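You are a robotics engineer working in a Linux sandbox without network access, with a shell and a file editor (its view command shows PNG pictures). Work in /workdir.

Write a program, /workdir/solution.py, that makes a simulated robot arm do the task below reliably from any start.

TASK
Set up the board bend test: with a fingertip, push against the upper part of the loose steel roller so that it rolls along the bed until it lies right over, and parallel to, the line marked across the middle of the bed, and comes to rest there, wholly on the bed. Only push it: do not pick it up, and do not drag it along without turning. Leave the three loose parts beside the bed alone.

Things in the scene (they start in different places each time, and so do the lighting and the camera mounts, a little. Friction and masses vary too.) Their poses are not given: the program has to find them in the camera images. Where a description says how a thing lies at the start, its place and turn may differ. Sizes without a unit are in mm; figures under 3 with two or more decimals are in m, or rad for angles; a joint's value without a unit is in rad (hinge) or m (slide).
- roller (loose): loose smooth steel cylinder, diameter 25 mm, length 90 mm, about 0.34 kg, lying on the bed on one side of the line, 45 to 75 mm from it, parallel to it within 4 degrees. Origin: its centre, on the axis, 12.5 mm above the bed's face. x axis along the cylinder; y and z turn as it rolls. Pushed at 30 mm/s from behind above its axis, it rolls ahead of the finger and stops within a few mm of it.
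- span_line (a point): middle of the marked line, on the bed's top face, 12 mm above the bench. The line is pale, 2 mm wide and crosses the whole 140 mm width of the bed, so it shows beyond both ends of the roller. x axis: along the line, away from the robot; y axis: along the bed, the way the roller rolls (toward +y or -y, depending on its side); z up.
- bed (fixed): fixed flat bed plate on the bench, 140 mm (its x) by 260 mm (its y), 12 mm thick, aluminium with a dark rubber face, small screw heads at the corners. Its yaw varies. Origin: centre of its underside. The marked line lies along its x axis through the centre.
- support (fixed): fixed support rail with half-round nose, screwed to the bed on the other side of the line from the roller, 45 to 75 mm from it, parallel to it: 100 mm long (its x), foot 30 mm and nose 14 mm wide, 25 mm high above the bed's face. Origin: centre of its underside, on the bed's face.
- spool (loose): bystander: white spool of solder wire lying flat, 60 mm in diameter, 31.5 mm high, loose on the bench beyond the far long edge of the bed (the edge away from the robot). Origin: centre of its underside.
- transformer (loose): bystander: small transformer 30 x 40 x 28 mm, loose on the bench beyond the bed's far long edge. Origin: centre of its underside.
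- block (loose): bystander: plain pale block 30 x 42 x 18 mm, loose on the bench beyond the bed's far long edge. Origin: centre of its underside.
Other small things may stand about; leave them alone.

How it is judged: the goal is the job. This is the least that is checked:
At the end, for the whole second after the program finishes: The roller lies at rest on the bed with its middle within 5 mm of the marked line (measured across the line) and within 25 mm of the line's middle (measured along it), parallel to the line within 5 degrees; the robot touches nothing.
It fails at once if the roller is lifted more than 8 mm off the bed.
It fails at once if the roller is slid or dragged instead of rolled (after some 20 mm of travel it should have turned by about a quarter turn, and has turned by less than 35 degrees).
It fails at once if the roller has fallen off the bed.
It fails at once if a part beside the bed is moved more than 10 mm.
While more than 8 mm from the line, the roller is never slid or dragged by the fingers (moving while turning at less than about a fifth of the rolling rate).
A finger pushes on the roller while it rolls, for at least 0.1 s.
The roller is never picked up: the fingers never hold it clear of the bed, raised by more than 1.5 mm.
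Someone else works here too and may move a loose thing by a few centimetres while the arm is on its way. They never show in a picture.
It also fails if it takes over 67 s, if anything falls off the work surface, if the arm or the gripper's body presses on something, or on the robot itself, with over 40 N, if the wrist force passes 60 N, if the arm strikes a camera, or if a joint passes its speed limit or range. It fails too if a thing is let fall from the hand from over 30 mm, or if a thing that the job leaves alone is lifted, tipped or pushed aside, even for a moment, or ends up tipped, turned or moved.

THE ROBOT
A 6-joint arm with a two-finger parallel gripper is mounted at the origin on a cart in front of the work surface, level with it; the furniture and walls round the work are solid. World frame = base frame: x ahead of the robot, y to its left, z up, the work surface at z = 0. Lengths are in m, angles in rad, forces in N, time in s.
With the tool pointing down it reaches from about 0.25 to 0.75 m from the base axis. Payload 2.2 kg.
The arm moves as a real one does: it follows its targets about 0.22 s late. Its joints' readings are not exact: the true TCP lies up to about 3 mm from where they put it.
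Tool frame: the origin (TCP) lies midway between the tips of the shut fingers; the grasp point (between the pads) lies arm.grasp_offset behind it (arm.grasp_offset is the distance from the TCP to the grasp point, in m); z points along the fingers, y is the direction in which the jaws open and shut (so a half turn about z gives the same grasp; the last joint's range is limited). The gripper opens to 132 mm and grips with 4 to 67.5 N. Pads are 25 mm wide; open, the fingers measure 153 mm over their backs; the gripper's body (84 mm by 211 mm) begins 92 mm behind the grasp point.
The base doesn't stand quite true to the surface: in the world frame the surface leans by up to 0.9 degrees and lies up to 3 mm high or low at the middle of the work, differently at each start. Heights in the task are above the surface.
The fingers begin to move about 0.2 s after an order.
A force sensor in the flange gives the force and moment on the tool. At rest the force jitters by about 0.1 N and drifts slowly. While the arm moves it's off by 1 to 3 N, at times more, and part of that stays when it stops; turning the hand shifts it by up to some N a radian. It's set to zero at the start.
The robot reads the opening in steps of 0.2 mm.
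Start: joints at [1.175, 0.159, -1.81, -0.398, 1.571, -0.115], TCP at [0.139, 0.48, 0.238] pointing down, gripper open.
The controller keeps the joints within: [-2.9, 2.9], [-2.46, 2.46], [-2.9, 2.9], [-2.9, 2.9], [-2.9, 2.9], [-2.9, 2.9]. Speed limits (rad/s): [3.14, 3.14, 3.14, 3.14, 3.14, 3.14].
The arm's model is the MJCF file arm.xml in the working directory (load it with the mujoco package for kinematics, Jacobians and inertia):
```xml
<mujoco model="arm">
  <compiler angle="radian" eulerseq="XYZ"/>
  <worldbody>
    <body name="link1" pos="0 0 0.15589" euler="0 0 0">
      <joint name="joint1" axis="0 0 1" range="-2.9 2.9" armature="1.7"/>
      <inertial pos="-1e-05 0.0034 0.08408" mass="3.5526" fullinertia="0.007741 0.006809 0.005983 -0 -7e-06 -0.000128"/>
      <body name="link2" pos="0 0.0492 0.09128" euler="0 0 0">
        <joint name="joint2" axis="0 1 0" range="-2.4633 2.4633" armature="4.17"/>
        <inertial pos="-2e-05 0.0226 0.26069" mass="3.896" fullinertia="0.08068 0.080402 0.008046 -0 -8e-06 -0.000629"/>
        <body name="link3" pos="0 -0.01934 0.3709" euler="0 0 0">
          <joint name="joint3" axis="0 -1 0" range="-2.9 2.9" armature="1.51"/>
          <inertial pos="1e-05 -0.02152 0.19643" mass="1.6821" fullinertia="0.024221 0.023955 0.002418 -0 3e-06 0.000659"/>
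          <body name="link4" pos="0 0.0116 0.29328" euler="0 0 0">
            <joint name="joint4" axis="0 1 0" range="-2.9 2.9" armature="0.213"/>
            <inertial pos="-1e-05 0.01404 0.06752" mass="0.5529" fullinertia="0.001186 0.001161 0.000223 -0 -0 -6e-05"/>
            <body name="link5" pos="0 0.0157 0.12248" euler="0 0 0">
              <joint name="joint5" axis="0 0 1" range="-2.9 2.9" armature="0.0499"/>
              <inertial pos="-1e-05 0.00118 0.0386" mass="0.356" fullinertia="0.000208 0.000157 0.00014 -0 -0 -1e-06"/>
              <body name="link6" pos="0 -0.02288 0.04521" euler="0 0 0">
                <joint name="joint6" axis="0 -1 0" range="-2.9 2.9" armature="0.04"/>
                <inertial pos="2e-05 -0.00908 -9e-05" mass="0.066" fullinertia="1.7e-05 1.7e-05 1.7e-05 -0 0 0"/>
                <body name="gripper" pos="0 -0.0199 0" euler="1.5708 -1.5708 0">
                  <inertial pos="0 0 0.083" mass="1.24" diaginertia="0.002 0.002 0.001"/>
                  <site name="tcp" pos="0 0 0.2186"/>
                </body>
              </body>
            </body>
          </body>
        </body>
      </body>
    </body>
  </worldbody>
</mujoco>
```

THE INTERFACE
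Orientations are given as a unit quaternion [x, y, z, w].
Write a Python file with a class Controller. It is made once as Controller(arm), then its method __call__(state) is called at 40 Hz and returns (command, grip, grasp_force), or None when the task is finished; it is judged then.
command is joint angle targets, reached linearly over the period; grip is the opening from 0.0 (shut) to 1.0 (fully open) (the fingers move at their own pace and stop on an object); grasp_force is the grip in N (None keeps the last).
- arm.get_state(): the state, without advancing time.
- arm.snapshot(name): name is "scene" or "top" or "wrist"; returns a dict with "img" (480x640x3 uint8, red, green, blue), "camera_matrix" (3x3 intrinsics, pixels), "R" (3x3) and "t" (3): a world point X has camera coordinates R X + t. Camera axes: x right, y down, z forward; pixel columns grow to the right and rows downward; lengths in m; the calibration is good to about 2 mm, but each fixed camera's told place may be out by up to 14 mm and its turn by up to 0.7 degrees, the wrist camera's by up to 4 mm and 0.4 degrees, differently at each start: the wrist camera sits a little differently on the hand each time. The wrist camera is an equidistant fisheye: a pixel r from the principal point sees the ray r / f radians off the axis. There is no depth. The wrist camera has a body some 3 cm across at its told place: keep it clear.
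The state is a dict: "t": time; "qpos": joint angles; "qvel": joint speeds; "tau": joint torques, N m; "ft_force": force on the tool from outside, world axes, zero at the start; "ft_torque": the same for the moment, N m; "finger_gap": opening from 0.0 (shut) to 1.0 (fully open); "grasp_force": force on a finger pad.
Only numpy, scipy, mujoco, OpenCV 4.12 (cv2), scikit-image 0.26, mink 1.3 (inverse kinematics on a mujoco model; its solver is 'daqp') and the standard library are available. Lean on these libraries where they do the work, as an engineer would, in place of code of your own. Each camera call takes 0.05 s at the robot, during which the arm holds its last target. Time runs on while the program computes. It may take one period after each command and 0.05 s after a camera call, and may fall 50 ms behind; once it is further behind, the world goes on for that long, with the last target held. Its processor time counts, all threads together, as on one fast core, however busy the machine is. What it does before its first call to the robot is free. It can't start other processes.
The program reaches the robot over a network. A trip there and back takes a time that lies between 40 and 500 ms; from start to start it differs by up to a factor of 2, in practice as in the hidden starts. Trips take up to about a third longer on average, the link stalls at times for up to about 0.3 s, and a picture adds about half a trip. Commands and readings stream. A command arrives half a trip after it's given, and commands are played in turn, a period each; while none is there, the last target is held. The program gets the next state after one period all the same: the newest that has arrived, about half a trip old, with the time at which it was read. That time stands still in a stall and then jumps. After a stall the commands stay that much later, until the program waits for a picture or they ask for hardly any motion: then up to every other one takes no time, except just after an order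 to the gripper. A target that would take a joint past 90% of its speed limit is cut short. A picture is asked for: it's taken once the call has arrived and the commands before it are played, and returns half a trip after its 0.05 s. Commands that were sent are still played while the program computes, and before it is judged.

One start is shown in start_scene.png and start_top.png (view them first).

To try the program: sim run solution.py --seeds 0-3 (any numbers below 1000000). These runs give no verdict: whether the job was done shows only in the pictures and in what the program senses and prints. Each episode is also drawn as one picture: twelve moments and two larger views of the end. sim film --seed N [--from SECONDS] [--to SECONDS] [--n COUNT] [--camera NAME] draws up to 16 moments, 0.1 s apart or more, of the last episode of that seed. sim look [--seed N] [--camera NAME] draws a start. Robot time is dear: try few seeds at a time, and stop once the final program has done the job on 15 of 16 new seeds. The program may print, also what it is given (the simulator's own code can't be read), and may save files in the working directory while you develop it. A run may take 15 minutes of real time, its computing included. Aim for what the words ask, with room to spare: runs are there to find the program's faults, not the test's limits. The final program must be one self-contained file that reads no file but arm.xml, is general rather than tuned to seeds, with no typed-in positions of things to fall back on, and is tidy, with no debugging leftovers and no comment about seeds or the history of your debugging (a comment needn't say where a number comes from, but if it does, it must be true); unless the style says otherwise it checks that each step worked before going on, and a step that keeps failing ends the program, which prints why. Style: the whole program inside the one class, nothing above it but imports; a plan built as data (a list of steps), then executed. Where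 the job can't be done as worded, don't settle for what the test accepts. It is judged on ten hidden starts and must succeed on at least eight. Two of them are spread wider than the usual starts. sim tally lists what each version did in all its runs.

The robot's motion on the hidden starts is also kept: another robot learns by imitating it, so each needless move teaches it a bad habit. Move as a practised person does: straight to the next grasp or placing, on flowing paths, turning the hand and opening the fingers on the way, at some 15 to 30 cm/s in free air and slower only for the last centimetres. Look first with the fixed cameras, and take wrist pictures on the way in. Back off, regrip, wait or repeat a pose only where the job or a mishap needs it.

View /workdir/start_scene.png

View /workdir/start_top.png

```bash
cd /workdir; ls -la; cat arm.xml; sim --help; sim run --help; sim look --help; nproc
```

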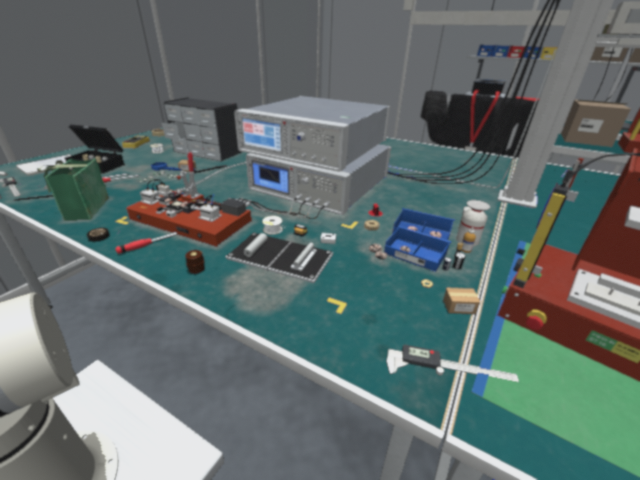

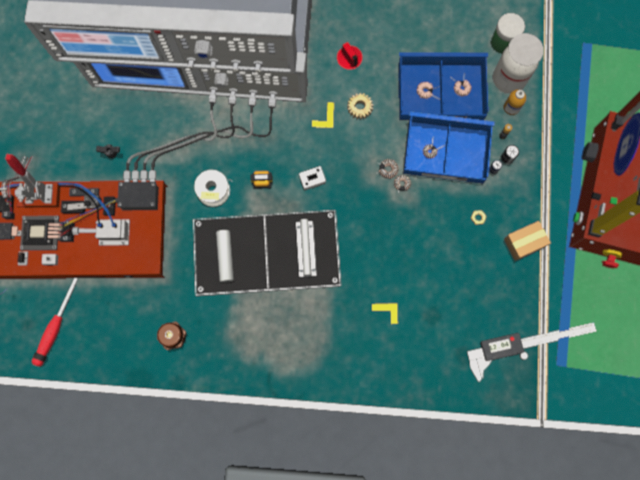

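```text
total 756
drwxr-xr-x  3 agent agent   4096 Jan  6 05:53 .
drwxr-xr-x 23 root  root    4096 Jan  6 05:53 ..
-rw-r--r--  1 agent agent   2059 Jan  1  1970 arm.xml
drwxr-xr-x  2 agent agent   4096 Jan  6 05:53 pics
-rw-r--r--  1 agent agent 363307 Jan  1  1970 start_scene.png
-rw-r--r--  1 agent agent 391680 Jan  1  1970 start_top.png
<mujoco model="arm">
  <compiler angle="radian" eulerseq="XYZ"/>
  <worldbody>
    <body name="link1" pos="0 0 0.15589" euler="0 0 0">
      <joint name="joint1" axis="0 0 1" range="-2.9 2.9" armature="1.7"/>
      <inertial pos="-1e-05 0.0034 0.08408" mass="3.5526" fullinertia="0.007741 0.006809 0.005983 -0 -7e-06 -0.000128"/>
      <body name="link2" pos="0 0.0492 0.09128" euler="0 0 0">
        <joint name="joint2" axis="0 1 0" range="-2.4633 2.4633" armature="4.17"/>
        <inertial pos="-2e-05 0.0226 0.26069" mass="3.896" fullinertia="0.08068 0.080402 0.008046 -0 -8e-06 -0.000629"/>
        <body name="link3" pos="0 -0.01934 0.3709" euler="0 0 0">
          <joint name="joint3" axis="0 -1 0" range="-2.9 2.9" armature="1.51"/>
          <inertial pos="1e-05 -0.02152 0.19643" mass="1.6821" fullinertia="0.024221 0.023955 0.002418 -0 3e-06 0.000659"/>
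          <body name="link4" pos="0 0.0116 0.29328" euler="0 0 0">
            <joint name="joint4" axis="0 1 0" range="-2.9 2.9" armature="0.213"/>
            <inertial pos="-1e-05 0.01404 0.06752" mass="0.5529" fullinertia="0.001186 0.001161 0.000223 -0 -0 -6e-05"/>
            <body name="link5" pos="0 0.0157 0.12248" euler="0 0 0">
              <joint name="joint5" axis="0 0 1" range="-2.9 2.9" armature="0.0499"/>
              <inertial pos="-1e-05 0.00118 0.0386" mass="0.356" fullinertia="0.000208 0.000157 0.00014 -0 -0 -1e-06"/>
              <body name="link6" pos="0 -0.02288 0.04521" euler="0 0 0">
                <joint name="joint6" axis="0 -1 0" range="-2.9 2.9" armature="0.04"/>
                <inertial pos="2e-05 -0.00908 -9e-05" mass="0.066" fullinertia="1.7e-05 1.7e-05 1.7e-05 -0 0 0"/>
                <body name="gripper" pos="0 -0.0199 0" euler="1.5708 -1.5708 0">
                  <inertial pos="0 0 0.083" mass="1.24" diaginertia="0.002 0.002 0.001"/>
                  <site name="tcp" pos="0 0 0.2186"/>
                </body>
              </body>
            </body>
          </body>
        </body>
      </body>
    </body>
  </worldbody>
</mujoco>usage: sim [-h] {run,look,film,tally} ...

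positional arguments:
  {run,look,film,tally}

options:
  -h, --help            show this help message and exit
usage: sim run [-h] [--seeds SEEDS] [--film] program

positional arguments:
  program

options:
  -h, --help     show this help message and exit
  --seeds SEEDS
  --film
usage: sim look [-h] [--seed SEED] [--camera CAMERA]

options:
  -h, --help       show this help message and exit
  --seed SEED
  --camera CAMERA
4
```

```bash
cd /workdir; sim film --help; for s in 1 2 3; do sim look --seed $s --camera top; done; sim look --seed 1 --camera wrist; sim look --seed 1; ls pics
```

```text
usage: sim film [-h] [--seed SEED] [--from START] [--to STOP] [--n N]
                [--camera CAMERA]

options:
  -h, --help       show this help message and exit
  --seed SEED
  --from START
  --to STOP
  --n N
  --camera CAMERA
picture: /workdir/pics/look_1.png
picture: /workdir/pics/look_2.png
picture: /workdir/pics/look_3.png
picture: /workdir/pics/look_4.png
picture: /workdir/pics/look_5.png
look_1.png
look_2.png
look_3.png
look_4.png
look_5.png
```

View /workdir/pics/look_1.png

View /workdir/pics/look_2.png

View /workdir/pics/look_3.png

View /workdir/pics/look_4.png

View /workdir/pics/look_5.png

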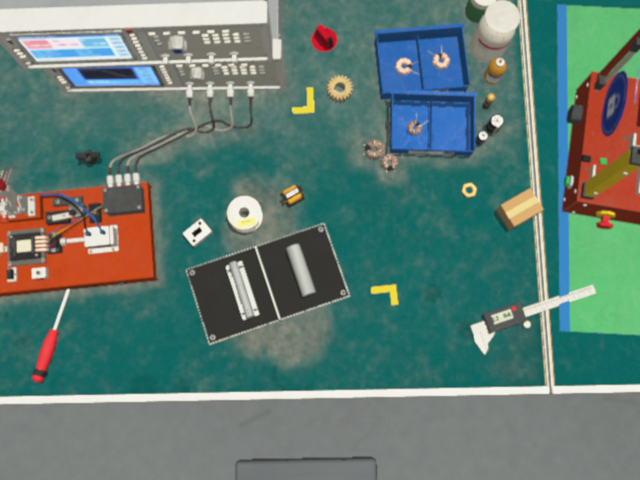

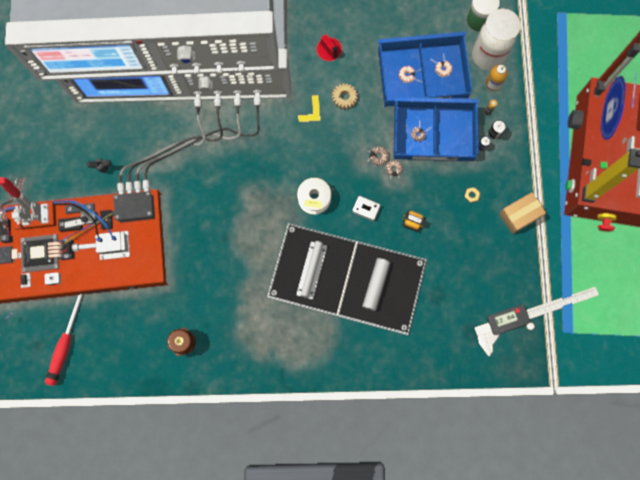

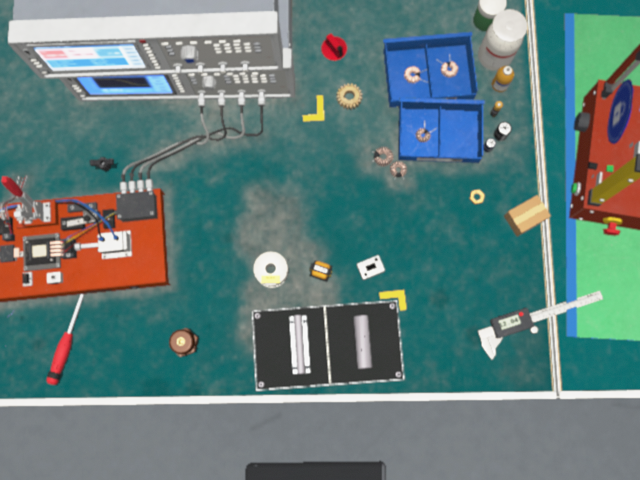

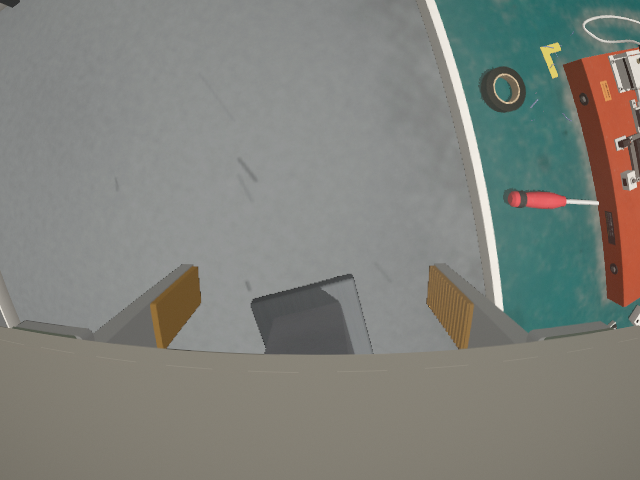

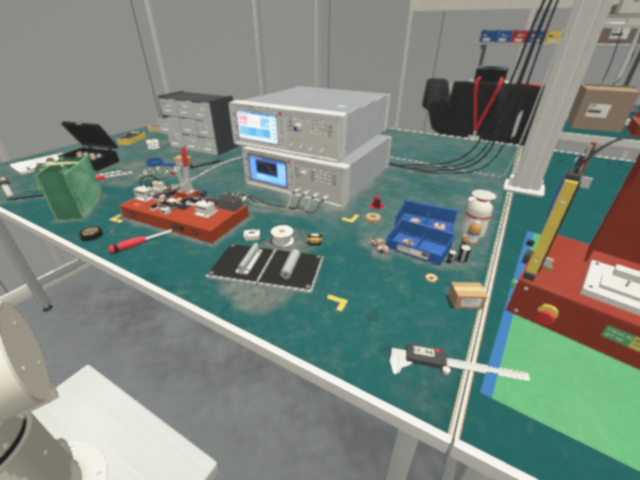

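```bash
cd /workdir; mkdir -p data; cat > grab.py <<'E'
import numpy as np, pickle, time
class Controller:
    def __init__(s, arm):
        s.arm=arm
    def __call__(s, st):
        d={'st':st}
        for n in ('top','scene','wrist'):
            d[n]=s.arm.snapshot(n); print(n, s.arm.get_state()['t'])
        print(s.arm.grasp_offset, [a for a in dir(s.arm) if not a.startswith('_')])
        pickle.dump(d,open('data/g_%d.pkl'%int(time.time()*1000),'wb'))
        return None
E
sim run grab.py --seeds 0-5; ls data; python -c "
import pickle,glob,numpy as np
np.set_printoptions(precision=4,suppress=True)
for f in sorted(glob.glob('data/g_*'))[:2]:
    d=pickle.load(open(f,'rb')); print(d['st'])
    for n in ('top','scene','wrist'):
        c=d[n]; print(n,c.keys(),c['camera_matrix'],c['R'],-c['R'].T@c['t'],sep='\n')
"
```

```text
seed 0: ran (1.97 s)
  peaks (forces smoothed over 0.04 s; joint_speed as a share of its limit): {'wrist_N': 0.02, 'joint_speed': 0.0}
  printed:
    top 0.1667
    scene 0.3917
    wrist 0.6083
    0.0115 ['MotionError', 'get_state', 'grasp_offset', 'snapshot']
seed 1: ran (1.92 s)
  peaks (forces smoothed over 0.04 s; joint_speed as a share of its limit): {'wrist_N': 0.18, 'joint_speed': 0.0}
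  printed:
    top 0.1583
    scene 0.3583
    wrist 0.5667
    0.0115 ['MotionError', 'get_state', 'grasp_offset', 'snapshot']
seed 2: ran (2.01 s)
  peaks (forces smoothed over 0.04 s; joint_speed as a share of its limit): {'wrist_N': 0.18, 'joint_speed': 0.0}
  printed:
    top 0.175
    scene 0.4167
    wrist 0.65
    0.0115 ['MotionError', 'get_state', 'grasp_offset', 'snapshot']
seed 3: ran (1.93 s)
  peaks (forces smoothed over 0.04 s; joint_speed as a share of its limit): {'wrist_N': 0.18, 'joint_speed': 0.0}
  printed:
    top 0.1583
    scene 0.375
    wrist 0.5833
    0.0115 ['MotionError', 'get_state', 'grasp_offset', 'snapshot']
seed 4: ran (2.16 s)
  peaks (forces smoothed over 0.04 s; joint_speed as a share of its limit): {'wrist_N': 0.18, 'joint_speed': 0.0}
  printed:
    top 0.2083
    scene 0.4917
    wrist 0.7833
    0.0115 ['MotionError', 'get_state', 'grasp_offset', 'snapshot']
seed 5: ran (2.14 s)
  peaks (forces smoothed over 0.04 s; joint_speed as a share of its limit): {'wrist_N': 0.03, 'joint_speed': 0.0}
  printed:
    top 0.2083
    scene 0.4833
    wrist 0.7667
    0.0115 ['MotionError', 'get_state', 'grasp_offset', 'snapshot']
6 run
g_1799214888589.pkl
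g_1799214889064.pkl
g_1799214889317.pkl
g_1799214889464.pkl
g_1799214895104.pkl
g_1799214895172.pkl
{'t': 0.0, 'qpos': array([ 1.1754,  0.1595, -1.8106, -0.3971,  1.5708, -0.1146]), 'qvel': array([-0.001 , -0.0015,  0.002 ,  0.0007,  0.0019, -0.0025]), 'tau': array([  0.0201, -15.874 ,  16.3586,  -2.9805,  -0.0003,  -0.0039]), 'ft_force': array([0., 0., 0.]), 'ft_torque': array([-0.0001,  0.0009,  0.0007]), 'grasp_force': 0.0, 'finger_gap': 1.00074040495618}
top
dict_keys(['img', 'camera_matrix', 'R', 't'])
[[754.357    0.     322.7081]
 [  0.     754.357  236.9832]
 [  0.       0.       1.    ]]
[[-0.0257 -0.9995 -0.0204]
 [-0.9779  0.0294 -0.2071]
 [ 0.2076  0.0146 -0.9781]]
[ 0.3514 -0.0543  1.363 ]
scene
dict_keys(['img', 'camera_matrix', 'R', 't'])
[[330.7587   0.     315.7039]
 [  0.     330.7587 241.4016]
 [  0.       0.       1.    ]]
[[ 0.508  -0.8613 -0.0111]
 [-0.4748 -0.2693 -0.8379]
 [ 0.7186  0.431  -0.5458]]
[ 0.0077 -0.4151  0.5027]
wrist
dict_keys(['img', 'camera_matrix', 'R', 't'])
[[371.6483   0.     320.0565]
 [  0.     371.6483 239.7739]
 [  0.       0.       1.    ]]
[[ 0.9606 -0.2778 -0.0004]
 [-0.2711 -0.9377  0.2172]
 [-0.0608 -0.2086 -0.9761]]
[0.1595 0.5455 0.437 ]
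{'t': 0.0, 'qpos': array([ 1.1754,  0.1595, -1.8106, -0.3971,  1.5708, -0.1146]), 'qvel': array([-0.0015,  0.0016,  0.0003,  0.0011, -0.0006, -0.0017]), 'tau': array([  0.227 , -15.864 ,  16.3567,  -2.9734,   0.0221,  -0.0006]), 'ft_force': array([0., 0., 0.]), 'ft_torque': array([-0.0047,  0.0007,  0.0036]), 'grasp_force': 0.0, 'finger_gap': 1.00074040495618}
top
dict_keys(['img', 'camera_matrix', 'R', 't'])
[[754.357    0.     322.7081]
 [  0.     754.357  236.9832]
 [  0.       0.       1.    ]]
[[-0.0119 -0.9999 -0.0052]
 [-0.9789  0.0127 -0.204 ]
 [ 0.2041  0.0026 -0.979 ]]
[ 0.3491 -0.0459  1.3513]
scene
dict_keys(['img', 'camera_matrix', 'R', 't'])
[[330.7587   0.     315.7039]
 [  0.     330.7587 241.4016]
 [  0.       0.       1.    ]]
[[ 0.5431 -0.8391  0.03  ]
 [-0.4342 -0.3113 -0.8453]
 [ 0.7187  0.4461 -0.5334]]
[ 0.0137 -0.3985  0.5007]
wrist
dict_keys(['img', 'camera_matrix', 'R', 't'])
[[371.6483   0.     320.0565]
 [  0.     371.6483 239.7739]
 [  0.       0.       1.    ]]
[[ 0.9606 -0.2778 -0.0005]
 [-0.271  -0.9376  0.2177]
 [-0.0609 -0.209  -0.976 ]]
[0.1594 0.5454 0.4367]
```

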